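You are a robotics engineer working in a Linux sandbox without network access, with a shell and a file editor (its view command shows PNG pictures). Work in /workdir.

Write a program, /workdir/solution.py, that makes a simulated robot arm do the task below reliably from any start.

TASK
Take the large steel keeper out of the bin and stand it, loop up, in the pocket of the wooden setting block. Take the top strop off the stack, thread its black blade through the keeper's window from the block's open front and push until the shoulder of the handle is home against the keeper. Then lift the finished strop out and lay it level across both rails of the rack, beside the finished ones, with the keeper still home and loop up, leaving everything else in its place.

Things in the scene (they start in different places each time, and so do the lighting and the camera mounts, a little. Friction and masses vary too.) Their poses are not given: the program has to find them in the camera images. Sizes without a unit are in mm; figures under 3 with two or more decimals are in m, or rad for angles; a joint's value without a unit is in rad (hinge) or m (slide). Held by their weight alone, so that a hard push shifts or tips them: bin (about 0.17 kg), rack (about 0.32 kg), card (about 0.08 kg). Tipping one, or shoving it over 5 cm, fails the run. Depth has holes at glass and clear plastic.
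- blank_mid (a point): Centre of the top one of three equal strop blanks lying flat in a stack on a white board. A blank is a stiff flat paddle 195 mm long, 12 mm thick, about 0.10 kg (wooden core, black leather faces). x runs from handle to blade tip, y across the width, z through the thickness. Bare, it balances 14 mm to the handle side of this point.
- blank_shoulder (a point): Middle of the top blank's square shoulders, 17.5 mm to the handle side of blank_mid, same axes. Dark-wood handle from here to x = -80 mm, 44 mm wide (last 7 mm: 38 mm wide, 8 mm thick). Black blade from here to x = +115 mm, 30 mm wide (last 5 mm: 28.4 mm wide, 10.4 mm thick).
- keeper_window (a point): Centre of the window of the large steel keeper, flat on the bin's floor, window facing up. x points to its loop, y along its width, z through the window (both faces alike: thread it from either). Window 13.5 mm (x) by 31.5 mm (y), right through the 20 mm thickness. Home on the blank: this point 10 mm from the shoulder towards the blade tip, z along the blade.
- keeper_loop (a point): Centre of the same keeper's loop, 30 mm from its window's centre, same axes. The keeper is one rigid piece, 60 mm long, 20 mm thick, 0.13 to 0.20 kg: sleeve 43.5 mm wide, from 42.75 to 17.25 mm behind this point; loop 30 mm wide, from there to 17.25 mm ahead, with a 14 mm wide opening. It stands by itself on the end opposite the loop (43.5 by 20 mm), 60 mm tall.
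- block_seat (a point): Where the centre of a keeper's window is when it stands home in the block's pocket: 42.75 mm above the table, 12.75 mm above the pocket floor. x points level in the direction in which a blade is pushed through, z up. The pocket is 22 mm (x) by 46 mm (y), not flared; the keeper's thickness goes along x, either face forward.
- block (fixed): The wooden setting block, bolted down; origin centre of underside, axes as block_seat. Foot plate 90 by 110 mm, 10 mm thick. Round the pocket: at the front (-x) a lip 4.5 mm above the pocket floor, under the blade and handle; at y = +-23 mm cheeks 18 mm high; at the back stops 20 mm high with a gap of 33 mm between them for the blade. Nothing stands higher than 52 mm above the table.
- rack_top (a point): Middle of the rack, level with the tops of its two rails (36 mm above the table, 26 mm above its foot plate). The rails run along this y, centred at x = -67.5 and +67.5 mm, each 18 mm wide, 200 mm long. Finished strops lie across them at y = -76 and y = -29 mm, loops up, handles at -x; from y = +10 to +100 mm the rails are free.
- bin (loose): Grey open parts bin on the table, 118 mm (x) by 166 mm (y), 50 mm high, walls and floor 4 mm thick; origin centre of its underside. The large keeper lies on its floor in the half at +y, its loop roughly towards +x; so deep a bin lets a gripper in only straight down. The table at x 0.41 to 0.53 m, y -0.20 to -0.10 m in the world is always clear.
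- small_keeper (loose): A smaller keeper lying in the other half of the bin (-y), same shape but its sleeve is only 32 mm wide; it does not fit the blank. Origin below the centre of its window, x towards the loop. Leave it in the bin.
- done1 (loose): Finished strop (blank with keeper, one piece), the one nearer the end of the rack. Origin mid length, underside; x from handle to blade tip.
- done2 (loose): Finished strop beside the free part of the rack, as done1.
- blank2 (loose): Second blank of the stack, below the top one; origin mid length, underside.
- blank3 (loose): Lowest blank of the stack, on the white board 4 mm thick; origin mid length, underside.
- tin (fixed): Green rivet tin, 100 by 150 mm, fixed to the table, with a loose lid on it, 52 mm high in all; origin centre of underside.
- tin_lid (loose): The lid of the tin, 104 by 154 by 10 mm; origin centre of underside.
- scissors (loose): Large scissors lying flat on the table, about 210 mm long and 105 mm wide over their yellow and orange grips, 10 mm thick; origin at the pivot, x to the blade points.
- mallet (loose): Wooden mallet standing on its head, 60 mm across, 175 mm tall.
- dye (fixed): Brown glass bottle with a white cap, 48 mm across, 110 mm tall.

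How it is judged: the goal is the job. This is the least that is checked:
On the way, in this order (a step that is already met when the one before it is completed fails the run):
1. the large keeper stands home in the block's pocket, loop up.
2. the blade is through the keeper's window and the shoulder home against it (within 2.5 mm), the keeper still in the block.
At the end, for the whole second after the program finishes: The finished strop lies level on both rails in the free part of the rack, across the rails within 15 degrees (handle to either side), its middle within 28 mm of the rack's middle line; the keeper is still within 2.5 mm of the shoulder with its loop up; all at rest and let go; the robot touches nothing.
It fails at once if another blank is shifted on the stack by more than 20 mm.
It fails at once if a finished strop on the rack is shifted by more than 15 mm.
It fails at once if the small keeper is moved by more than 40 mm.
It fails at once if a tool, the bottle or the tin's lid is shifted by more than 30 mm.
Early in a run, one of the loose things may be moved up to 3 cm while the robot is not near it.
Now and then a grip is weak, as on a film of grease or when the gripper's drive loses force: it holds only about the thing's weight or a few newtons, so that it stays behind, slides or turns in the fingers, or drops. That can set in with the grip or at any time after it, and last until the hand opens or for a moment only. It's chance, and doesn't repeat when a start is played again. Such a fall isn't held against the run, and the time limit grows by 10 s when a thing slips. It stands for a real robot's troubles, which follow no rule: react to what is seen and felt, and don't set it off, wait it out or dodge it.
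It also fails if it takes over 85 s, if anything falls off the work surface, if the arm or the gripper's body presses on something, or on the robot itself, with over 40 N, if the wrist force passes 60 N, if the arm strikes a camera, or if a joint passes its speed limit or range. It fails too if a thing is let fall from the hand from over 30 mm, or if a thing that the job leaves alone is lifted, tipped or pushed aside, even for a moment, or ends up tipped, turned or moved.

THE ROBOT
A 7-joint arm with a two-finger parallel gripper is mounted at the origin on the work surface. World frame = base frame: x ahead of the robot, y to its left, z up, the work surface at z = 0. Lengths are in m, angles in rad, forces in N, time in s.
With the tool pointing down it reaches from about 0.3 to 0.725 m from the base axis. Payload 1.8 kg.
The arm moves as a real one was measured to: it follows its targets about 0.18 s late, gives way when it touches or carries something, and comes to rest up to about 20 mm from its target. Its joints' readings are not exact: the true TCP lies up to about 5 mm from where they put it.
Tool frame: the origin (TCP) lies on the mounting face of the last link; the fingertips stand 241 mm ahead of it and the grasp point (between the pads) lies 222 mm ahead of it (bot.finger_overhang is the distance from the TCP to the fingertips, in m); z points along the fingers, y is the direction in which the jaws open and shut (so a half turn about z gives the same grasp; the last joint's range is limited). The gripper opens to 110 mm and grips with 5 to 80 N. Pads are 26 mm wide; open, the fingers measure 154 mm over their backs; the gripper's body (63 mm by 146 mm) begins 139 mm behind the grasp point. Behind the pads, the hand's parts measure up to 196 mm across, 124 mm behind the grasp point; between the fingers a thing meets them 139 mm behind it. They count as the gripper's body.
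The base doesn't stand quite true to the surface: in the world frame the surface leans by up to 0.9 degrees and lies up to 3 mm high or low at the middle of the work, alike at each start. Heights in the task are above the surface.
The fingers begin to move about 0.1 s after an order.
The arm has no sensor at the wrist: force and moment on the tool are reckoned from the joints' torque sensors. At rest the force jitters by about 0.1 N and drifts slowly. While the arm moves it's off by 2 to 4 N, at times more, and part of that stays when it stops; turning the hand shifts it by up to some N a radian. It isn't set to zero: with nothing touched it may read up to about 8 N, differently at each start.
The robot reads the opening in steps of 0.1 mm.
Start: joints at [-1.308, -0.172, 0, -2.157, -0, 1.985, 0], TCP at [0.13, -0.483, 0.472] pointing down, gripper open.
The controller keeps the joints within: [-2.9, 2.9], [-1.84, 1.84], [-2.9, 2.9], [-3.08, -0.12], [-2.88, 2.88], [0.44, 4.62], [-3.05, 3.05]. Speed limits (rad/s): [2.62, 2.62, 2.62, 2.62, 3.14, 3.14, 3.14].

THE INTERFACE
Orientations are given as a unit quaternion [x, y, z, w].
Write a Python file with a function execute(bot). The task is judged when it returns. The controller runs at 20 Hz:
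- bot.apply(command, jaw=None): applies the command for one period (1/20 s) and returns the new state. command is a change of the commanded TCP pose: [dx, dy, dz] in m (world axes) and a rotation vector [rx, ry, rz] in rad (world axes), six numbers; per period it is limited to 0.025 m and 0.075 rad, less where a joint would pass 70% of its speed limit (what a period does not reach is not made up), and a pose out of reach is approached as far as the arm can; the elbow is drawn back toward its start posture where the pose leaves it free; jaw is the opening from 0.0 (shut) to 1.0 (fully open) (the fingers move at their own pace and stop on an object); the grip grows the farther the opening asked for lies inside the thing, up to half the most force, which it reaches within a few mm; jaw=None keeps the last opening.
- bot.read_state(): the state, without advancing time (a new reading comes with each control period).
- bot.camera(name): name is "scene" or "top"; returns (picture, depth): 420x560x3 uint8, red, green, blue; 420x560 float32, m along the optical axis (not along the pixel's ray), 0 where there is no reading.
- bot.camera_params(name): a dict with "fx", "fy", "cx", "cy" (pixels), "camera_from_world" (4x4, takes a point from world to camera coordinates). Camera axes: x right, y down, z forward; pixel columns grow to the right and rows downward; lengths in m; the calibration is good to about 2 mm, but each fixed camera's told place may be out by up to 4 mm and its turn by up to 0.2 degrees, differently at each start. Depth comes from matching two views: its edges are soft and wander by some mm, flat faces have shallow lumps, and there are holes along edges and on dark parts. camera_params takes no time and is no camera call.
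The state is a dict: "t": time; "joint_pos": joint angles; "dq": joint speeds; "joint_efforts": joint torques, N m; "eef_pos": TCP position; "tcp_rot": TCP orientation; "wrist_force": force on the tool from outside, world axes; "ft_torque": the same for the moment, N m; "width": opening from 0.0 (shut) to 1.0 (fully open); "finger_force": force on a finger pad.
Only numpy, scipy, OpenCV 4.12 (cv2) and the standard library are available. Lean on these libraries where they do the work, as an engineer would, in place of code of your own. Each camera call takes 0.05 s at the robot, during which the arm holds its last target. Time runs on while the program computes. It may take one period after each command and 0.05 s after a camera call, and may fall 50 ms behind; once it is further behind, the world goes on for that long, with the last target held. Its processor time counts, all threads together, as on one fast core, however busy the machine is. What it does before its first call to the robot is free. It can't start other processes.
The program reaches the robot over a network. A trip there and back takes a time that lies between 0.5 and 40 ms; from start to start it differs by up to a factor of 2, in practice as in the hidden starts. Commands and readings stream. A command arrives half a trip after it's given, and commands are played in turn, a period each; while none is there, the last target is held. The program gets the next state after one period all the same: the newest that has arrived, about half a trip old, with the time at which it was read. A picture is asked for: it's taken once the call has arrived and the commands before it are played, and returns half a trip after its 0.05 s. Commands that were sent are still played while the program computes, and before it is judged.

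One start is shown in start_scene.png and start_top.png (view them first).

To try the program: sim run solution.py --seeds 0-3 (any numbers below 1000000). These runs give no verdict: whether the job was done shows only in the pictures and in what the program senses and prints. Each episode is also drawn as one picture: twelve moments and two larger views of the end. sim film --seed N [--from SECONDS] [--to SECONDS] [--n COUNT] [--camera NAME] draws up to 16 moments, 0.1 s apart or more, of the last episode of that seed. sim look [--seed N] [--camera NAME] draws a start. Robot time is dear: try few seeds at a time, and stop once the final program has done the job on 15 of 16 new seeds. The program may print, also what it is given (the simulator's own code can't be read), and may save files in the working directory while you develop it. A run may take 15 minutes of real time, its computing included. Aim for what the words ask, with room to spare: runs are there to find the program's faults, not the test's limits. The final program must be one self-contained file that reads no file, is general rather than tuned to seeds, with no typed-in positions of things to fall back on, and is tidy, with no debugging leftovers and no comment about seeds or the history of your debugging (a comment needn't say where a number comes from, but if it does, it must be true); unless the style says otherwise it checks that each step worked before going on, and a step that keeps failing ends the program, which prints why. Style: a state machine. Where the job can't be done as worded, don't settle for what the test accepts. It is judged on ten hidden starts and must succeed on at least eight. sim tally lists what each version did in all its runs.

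View /workdir/start_scene.png

View /workdir/start_top.png

```bash
cd /workdir; ls -la; sim --help; sim run --help; sim look --help; sim film --help; nproc; python3 -V; python3 -c "import matplotlib; print(matplotlib.__version__)"
```

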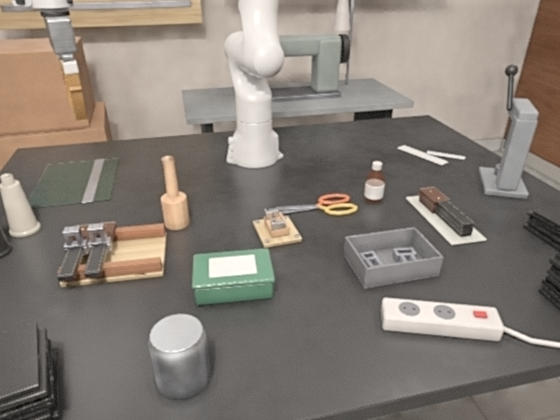

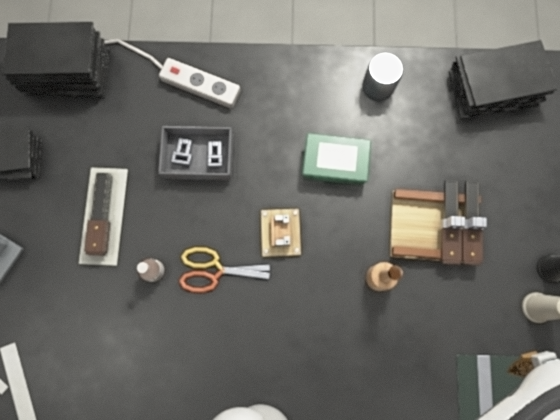

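```text
total 592
drwxr-xr-x  3 agent agent   4096 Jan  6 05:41 .
drwxr-xr-x 23 root  root    4096 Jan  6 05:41 ..
drwxr-xr-x  2 agent agent   4096 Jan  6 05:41 pics
-rw-r--r--  1 agent agent 306895 Jan  1  1970 start_scene.png
-rw-r--r--  1 agent agent 286043 Jan  1  1970 start_top.png
usage: sim [-h] {run,look,film,tally} ...

positional arguments:
  {run,look,film,tally}

options:
  -h, --help            show this help message and exit
usage: sim run [-h] [--seeds SEEDS] [--film] program

positional arguments:
  program

options:
  -h, --help     show this help message and exit
  --seeds SEEDS
  --film
usage: sim look [-h] [--seed SEED] [--camera CAMERA]

options:
  -h, --help       show this help message and exit
  --seed SEED
  --camera CAMERA
usage: sim film [-h] [--seed SEED] [--from START] [--to STOP] [--n N]
                [--camera CAMERA]

options:
  -h, --help       show this help message and exit
  --seed SEED
  --from START
  --to STOP
  --n N
  --camera CAMERA
4
Python 3.13.15
Traceback (most recent call last):
  File "<string>", line 1, in <module>
    import matplotlib; print(matplotlib.__version__)
    ^^^^^^^^^^^^^^^^^
ModuleNotFoundError: No module named 'matplotlib'
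```

```bash
cd /workdir; mkdir -p d; cat > cap.py <<'E'
import numpy as np, pickle, time, os
def execute(bot):
    D={}
    for n in ("top","scene"):
        D[n]=[bot.camera(n) for _ in range(6)]
        D[n+"_p"]=bot.camera_params(n)
    D['s']=bot.read_state()
    print(D['s'],D['top_p'],D['scene_p'],[a for a in dir(bot) if a[0]!='_'])
    k=len([f for f in os.listdir('/workdir/d') if f.startswith('cap')])
    nm='/workdir/d/cap%08d.pk'%(int(abs(D['top_p']['camera_from_world'][0][3])*1e9)%10**8)
    print(nm)
    pickle.dump(D,open(nm,'wb'))
E
time sim run cap.py --seeds 0-7; ls d pics
```

```text
seed 0: ran (2.1 s)
  peaks (forces smoothed over 0.04 s; joint_speed as a share of its limit): {'wrist_N': 0.09, 'joint_speed': 0.0}
  printed:
    {'t': 0.7917, 'joint_pos': array([-1.30800531e+00, -1.65874203e-01,  3.95589307e-06, -2.15592510e+00,
           -9.06690737e-06,  1.98542570e+00, -1.36245979e-06]), 'dq': array([-2.72600517e-05, -7.60805051e-05, -1.42333567e-03,  2.25761063e-03,
            1.18228215e-03, -6.11689458e-05, -1.99264332e-03]), 'joint_efforts': array([ -1.6062996 , -31.03406513,  -1.73517636,  29.33309324,
             0.31211814,   4.03469843,   0.06941263]), 'eef_pos': array([ 0.13015541, -0.4838213 ,  0.46991508]), 'tcp_rot': array([ 0.79365567, -0.60836283, -0.00183812, -0.00140336]), 'wrist_force': array([ 2.77992041,  3.21911938, -6.04239941]), 'ft_torque': array([ 0.53481951, -0.18606576,  0.14952277]), 'finger_force': 0.0, 'width': 1.0001357466063348} {'fx': 496.7302850889479, 'fy': 496.7302850889479, 'cx': 281.1194019214576, 'cy': 203.00228565055846, 'camera_from_world': array([[-5.85999636e-03, -9.99982339e-01,  9.90937614e-04,
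            -4.41223815e-02],
           [-9.84845282e-01,  5.59951479e-03, -1.73344787e-01,
             5.11775288e-01],
           [ 1.73336177e-01, -1.99172006e-03, -9.84860702e-01,
             1.11096022e+00],
           [ 0.00000000e+00,  0.00000000e+00,  0.00000000e+00,
             1.00000000e+00]])} {'fx': 437.97506260067007, 'fy': 437.97506260067007, 'cx': 277.7885589695622, 'cy': 217.31628528728695, 'camera_from_world': array([[ 0.22065586,  0.97534627,  0.0032642 , -0.0790281 ],
           [ 0.52158256, -0.11517009, -0.84539191, -0.21964618],
           [-0.82417391,  0.18824323, -0.53413655,  1.46520036],
           [ 0.        ,  0.        ,  0.        ,  1.        ]])} ['MotionError', 'apply', 'camera', 'camera_params', 'finger_overhang', 'read_state']
    /workdir/d/cap44122381.pk
seed 1: ran (2.13 s)
  peaks (forces smoothed over 0.04 s; joint_speed as a share of its limit): {'wrist_N': 0.09, 'joint_speed': 0.0}
  printed:
    {'t': 0.825, 'joint_pos': array([-1.30801253e+00, -1.65881928e-01,  2.07997197e-06, -2.15591944e+00,
           -1.65697377e-05,  1.98541178e+00, -1.58808621e-05]), 'dq': array([-0.00156347, -0.00046591, -0.0001148 ,  0.00044324, -0.00166662,
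            0.00143871,  0.00057129]), 'joint_efforts': array([  0.87253605, -29.26456245,   0.77483461,  25.54639727,
             0.79247835,   2.48876927,  -0.08528101]), 'eef_pos': array([ 0.13015015, -0.48382118,  0.4699204 ]), 'tcp_rot': array([ 0.79365825, -0.60835946, -0.00184031, -0.00140094]), 'wrist_force': array([-0.09558514, -4.4278084 , -1.57413554]), 'ft_torque': array([ 0.02593519, -0.00906112,  0.0051046 ]), 'finger_force': 0.0, 'width': 1.0001357466063348} {'fx': 496.7302850889479, 'fy': 496.7302850889479, 'cx': 281.1194019214576, 'cy': 203.00228565055846, 'camera_from_world': array([[-1.99288067e-02, -9.99793218e-01, -4.04524118e-03,
            -2.41873536e-02],
           [-9.83212988e-01,  2.03319701e-02, -1.81325210e-01,
             5.10746563e-01],
           [ 1.81369963e-01,  3.63738604e-04, -9.83414869e-01,
             1.13196473e+00],
           [ 0.00000000e+00,  0.00000000e+00,  0.00000000e+00,
             1.00000000e+00]])} {'fx': 437.97506260067007, 'fy': 437.97506260067007, 'cx': 277.7885589695622, 'cy': 217.31628528728695, 'camera_from_world': array([[ 0.25218952,  0.96765775,  0.00623929, -0.1036827 ],
           [ 0.49181795, -0.1226187 , -0.86202074, -0.20643578],
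           [-0.833376  ,  0.22046119, -0.5068346 ,  1.45608737],
           [ 0.        ,  0.        ,  0.        ,  1.        ]])} ['MotionError', 'apply', 'camera', 'camera_params', 'finger_overhang', 'read_state']
    /workdir/d/cap24187353.pk
seed 2: ran (2.1 s)
  peaks (forces smoothed over 0.04 s; joint_speed as a share of its limit): {'wrist_N': 0.09, 'joint_speed': 0.0}
  printed:
    {'t': 0.7917, 'joint_pos': array([-1.30799811e+00, -1.65860792e-01, -5.61588439e-06, -2.15591594e+00,
           -1.21796678e-05,  1.98542201e+00, -5.31105225e-06]), 'dq': array([ 0.00169139,  0.00152426, -0.00050395,  0.0011806 ,  0.00096045,
            0.00380407,  0.00065476]), 'joint_efforts': array([ 2.70463359e-01, -3.07587874e+01,  2.10328439e-01,  2.79822485e+01,
            3.81726279e-01,  3.15505127e+00, -3.72610990e-03]), 'eef_pos': array([ 0.13015475, -0.48382476,  0.46991236]), 'tcp_rot': array([ 0.79365657, -0.60836164, -0.00184166, -0.00140528]), 'wrist_force': array([ 0.09940834, -1.03530814, -5.46117671]), 'ft_torque': array([ 0.11506077, -0.43071879,  0.08091818]), 'finger_force': 0.0, 'width': 1.0001357466063348} {'fx': 496.7302850889479, 'fy': 496.7302850889479, 'cx': 281.1194019214576, 'cy': 203.00228565055846, 'camera_from_world': array([[ 0.01497509, -0.99951862,  0.0271711 , -0.05448693],
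           [-0.98426718, -0.01952026, -0.17560487,  0.51319728],
           [ 0.17605073, -0.02411392, -0.9840857 ,  1.13516421],
           [ 0.        ,  0.        ,  0.        ,  1.        ]])} {'fx': 437.97506260067007, 'fy': 437.97506260067007, 'cx': 277.7885589695622, 'cy': 217.31628528728695, 'camera_from_world': array([[ 0.2122655 ,  0.97696131, -0.02213497, -0.06119455],
           [ 0.511857  , -0.13044997, -0.84910848, -0.22794012],
           [-0.83243364,  0.1689065 , -0.52775451,  1.47728893],
           [ 0.        ,  0.        ,  0.        ,  1.        ]])} ['MotionError', 'apply', 'camera', 'camera_params', 'finger_overhang', 'read_state']
    /workdir/d/cap54486925.pk
seed 3: ran (2.13 s)
  peaks (forces smoothed over 0.04 s; joint_speed as a share of its limit): {'wrist_N': 0.09, 'joint_speed': 0.0}
  printed:
    {'t': 0.825, 'joint_pos': array([-1.30799107e+00, -1.65873632e-01,  1.21928973e-05, -2.15591615e+00,
            8.65731184e-07,  1.98539980e+00, -2.72269829e-05]), 'dq': array([ 0.0020545 , -0.00138425, -0.0025172 , -0.00042562,  0.00050153,
            0.00011548, -0.00051351]), 'joint_efforts': array([-7.59300360e-01, -2.69426500e+01, -9.03898494e-01,  2.47079009e+01,
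            5.50181434e-01,  2.56491417e+00,  4.88626106e-03]), 'eef_pos': array([ 0.13016675, -0.4838172 ,  0.46991675]), 'tcp_rot': array([ 0.7936691 , -0.60834527, -0.00184273, -0.00141176]), 'wrist_force': array([1.77150566, 0.50986667, 1.75223925]), 'ft_torque': array([-0.03987345, -0.1184551 ,  0.0757449 ]), 'finger_force': 0.0, 'width': 1.0001357466063348} {'fx': 496.7302850889479, 'fy': 496.7302850889479, 'cx': 281.1194019214576, 'cy': 203.00228565055846, 'camera_from_world': array([[ 0.02299115, -0.99969604, -0.00890129, -0.03055642],
           [-0.98888398, -0.02143239, -0.14713642,  0.49310687],
           [ 0.14690092,  0.01218518, -0.98907616,  1.15016494],
           [ 0.        ,  0.        ,  0.        ,  1.        ]])} {'fx': 437.97506260067007, 'fy': 437.97506260067007, 'cx': 277.7885589695622, 'cy': 217.31628528728695, 'camera_from_world': array([[ 0.22268269,  0.97486475, -0.00715146, -0.06876012],
           [ 0.51400068, -0.1236371 , -0.84883283, -0.22979906],
           [-0.82838138,  0.18534452, -0.52861299,  1.47825998],
           [ 0.        ,  0.        ,  0.        ,  1.        ]])} ['MotionError', 'apply', 'camera', 'camera_params', 'finger_overhang', 'read_state']
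    /workdir/d/cap30556421.pk
seed 4: ran (2.11 s)
  peaks (forces smoothed over 0.04 s; joint_speed as a share of its limit): {'wrist_N': 0.09, 'joint_speed': 0.0}
  printed:
    {'t': 0.8, 'joint_pos': array([-1.30800877e+00, -1.65866366e-01, -3.10654413e-06, -2.15592571e+00,
           -4.18652289e-06,  1.98540899e+00,  1.31909695e-05]), 'dq': array([ 7.09313511e-05,  1.66838514e-03,  2.37531093e-03,  1.98889144e-03,
            4.18312539e-03,  7.21640321e-04, -2.82216404e-04]), 'joint_efforts': array([  2.86337834, -28.5297358 ,   2.76145112,  26.34773433,
             1.97030638,   2.96218161,   0.19411802]), 'eef_pos': array([ 0.13015029, -0.48382181,  0.4699094 ]), 'tcp_rot': array([ 0.79364745, -0.6083735 , -0.0018464 , -0.00141324]), 'wrist_force': array([-5.69983266, -1.14366067, -1.3135559 ]), 'ft_torque': array([-0.21231749,  0.79491693,  0.2744296 ]), 'finger_force': 0.0, 'width': 1.0001357466063348} {'fx': 496.7302850889479, 'fy': 496.7302850889479, 'cx': 281.1194019214576, 'cy': 203.00228565055846, 'camera_from_world': array([[ 0.01297337, -0.99981545, -0.0141689 , -0.03449674],
           [-0.98307883, -0.01016421, -0.18290082,  0.51286262],
           [ 0.18272305,  0.01630199, -0.98302926,  1.13591152],
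           [ 0.        ,  0.        ,  0.        ,  1.        ]])} {'fx': 437.97506260067007, 'fy': 437.97506260067007, 'cx': 277.7885589695622, 'cy': 217.31628528728695, 'camera_from_world': array([[ 0.22279162,  0.97481649, -0.00983381, -0.0919138 ],
           [ 0.49286195, -0.121334  , -0.86160615, -0.19059315],
           [-0.84110106,  0.18711192, -0.50748215,  1.47585407],
           [ 0.        ,  0.        ,  0.        ,  1.        ]])} ['MotionError', 'apply', 'camera', 'camera_params', 'finger_overhang', 'read_state']
    /workdir/d/cap34496737.pk
seed 5: ran (2.18 s)
  peaks (forces smoothed over 0.04 s; joint_speed as a share of its limit): {'wrist_N': 0.09, 'joint_speed': 0.0}
  printed:
    {'t': 0.875, 'joint_pos': array([-1.30798388e+00, -1.65888843e-01, -1.41285545e-05, -2.15591686e+00,
            9.21552201e-06,  1.98541572e+00,  1.31816105e-05]), 'dq': array([ 0.00070127,  0.00131162, -0.00105388, -0.00090102, -0.00123643,
           -0.00182058,  0.00137282]), 'joint_efforts': array([  1.32259422, -27.58245994,   1.13410795,  23.9084915 ,
             1.02697732,   1.0558426 ,  -0.64441052]), 'eef_pos': array([ 0.13015746, -0.48381917,  0.46992543]), 'tcp_rot': array([ 0.7936501 , -0.60837011, -0.00182703, -0.00140724]), 'wrist_force': array([ 0.10522253, -4.17968917, -1.04650347]), 'ft_torque': array([-1.480021  ,  0.11868485, -0.55293591]), 'finger_force': 0.0, 'width': 1.0001357466063348} {'fx': 496.7302850889479, 'fy': 496.7302850889479, 'cx': 281.1194019214576, 'cy': 203.00228565055846, 'camera_from_world': array([[-0.0145341 , -0.9997712 ,  0.01569388, -0.03681852],
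           [-0.98554296,  0.01167403, -0.16902303,  0.50338043],
           [ 0.16880115, -0.01792359, -0.98548715,  1.12768082],
           [ 0.        ,  0.        ,  0.        ,  1.        ]])} {'fx': 437.97506260067007, 'fy': 437.97506260067007, 'cx': 277.7885589695622, 'cy': 217.31628528728695, 'camera_from_world': array([[ 0.22278075,  0.97471466,  0.01732254, -0.07823215],
           [ 0.51117261, -0.10166626, -0.85344393, -0.21331813],
           [-0.83010319,  0.19898569, -0.52089672,  1.46771448],
           [ 0.        ,  0.        ,  0.        ,  1.        ]])} ['MotionError', 'apply', 'camera', 'camera_params', 'finger_overhang', 'read_state']
    /workdir/d/cap36818517.pk
seed 6: ran (2.19 s)
  peaks (forces smoothed over 0.04 s; joint_speed as a share of its limit): {'wrist_N': 0.09, 'joint_speed': 0.0}
  printed:
    {'t': 0.8833, 'joint_pos': array([-1.30800945e+00, -1.65864334e-01, -9.61426890e-06, -2.15591596e+00,
            8.12021577e-06,  1.98540914e+00, -9.44278638e-06]), 'dq': array([-7.34729446e-04,  4.94311790e-04,  2.48775984e-05,  4.14519190e-04,
            1.32199785e-03, -1.42993526e-03, -9.22736839e-04]), 'joint_efforts': array([  0.89208079, -27.63321514,   0.75110909,  27.14694771,
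             0.42537464,   4.20609127,  -0.87218368]), 'eef_pos': array([ 0.13014801, -0.48382463,  0.469913  ]), 'tcp_rot': array([ 0.79365067, -0.60836932, -0.0018395 , -0.00141576]), 'wrist_force': array([-1.10294871,  5.49792543,  0.83054027]), 'ft_torque': array([ 0.83323494,  0.27473459, -0.81527919]), 'finger_force': 0.0, 'width': 1.0001357466063348} {'fx': 496.7302850889479, 'fy': 496.7302850889479, 'cx': 281.1194019214576, 'cy': 203.00228565055846, 'camera_from_world': array([[ 1.18513405e-02, -9.99928850e-01,  1.35653173e-03,
            -5.45432179e-02],
           [-9.87590841e-01, -1.19175507e-02, -1.56595988e-01,
             5.16100965e-01],
           [ 1.56601013e-01,  5.16174056e-04, -9.87661813e-01,
             1.13070560e+00],
           [ 0.00000000e+00,  0.00000000e+00,  0.00000000e+00,
             1.00000000e+00]])} {'fx': 437.97506260067007, 'fy': 437.97506260067007, 'cx': 277.7885589695622, 'cy': 217.31628528728695, 'camera_from_world': array([[ 2.39320296e-01,  9.70940140e-01,  1.02047494e-03,
            -9.66796430e-02],
           [ 5.10899285e-01, -1.25034130e-01, -8.50498905e-01,
            -2.12119894e-01],
           [-8.25655931e-01,  2.04063010e-01, -5.25975828e-01,
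             1.46452301e+00],
           [ 0.00000000e+00,  0.00000000e+00,  0.00000000e+00,
             1.00000000e+00]])} ['MotionError', 'apply', 'camera', 'camera_params', 'finger_overhang', 'read_state']
    /workdir/d/cap54543217.pk
seed 7: ran (2.13 s)
  peaks (forces smoothed over 0.04 s; joint_speed as a share of its limit): {'wrist_N': 0.09, 'joint_speed': 0.0}
  printed:
    {'t': 0.8167, 'joint_pos': array([-1.30799892e+00, -1.65880228e-01, -1.75158767e-06, -2.15593915e+00,
           -2.12589184e-06,  1.98539785e+00,  1.95586319e-05]), 'dq': array([-0.00167693,  0.00180392, -0.00118568, -0.00115575, -0.00209842,
            0.0009304 , -0.00046981]), 'joint_efforts': array([  0.18328327, -27.71017084,   0.07014348,  24.36045408,
             0.61808636,   1.96070801,  -0.18421807]), 'eef_pos': array([ 0.13015439, -0.48381488,  0.46990903]), 'tcp_rot': array([ 0.79364865, -0.60837192, -0.00185016, -0.00141714]), 'wrist_force': array([ 1.18532587, -3.20260857,  0.41657605]), 'ft_torque': array([-0.3672959 , -0.16666882, -0.11798332]), 'finger_force': 0.0, 'width': 1.0001357466063348} {'fx': 496.7302850889479, 'fy': 496.7302850889479, 'cx': 281.1194019214576, 'cy': 203.00228565055846, 'camera_from_world': array([[ 0.0283827 , -0.99951579, -0.01275194, -0.03647802],
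           [-0.98253041, -0.02554854, -0.18434006,  0.50650693],
           [ 0.183925  ,  0.01776123, -0.9827798 ,  1.11552791],
           [ 0.        ,  0.        ,  0.        ,  1.        ]])} {'fx': 437.97506260067007, 'fy': 437.97506260067007, 'cx': 277.7885589695622, 'cy': 217.31628528728695, 'camera_from_world': array([[ 0.24534435,  0.96909991, -0.02552478, -0.07768247],
           [ 0.49273748, -0.14733339, -0.85761451, -0.21329303],
           [-0.8348748 ,  0.19783385, -0.51365927,  1.44911732],
           [ 0.        ,  0.        ,  0.        ,  1.        ]])} ['MotionError', 'apply', 'camera', 'camera_params', 'finger_overhang', 'read_state']
    /workdir/d/cap36478023.pk
8 run
d:
cap24187353.pk
cap30556421.pk
cap34496737.pk
cap36478023.pk
cap36818517.pk
cap44122381.pk
cap54486925.pk
cap54543217.pk

pics:

real	0m24.411s
user	0m0.029s
sys	0m0.025s
```

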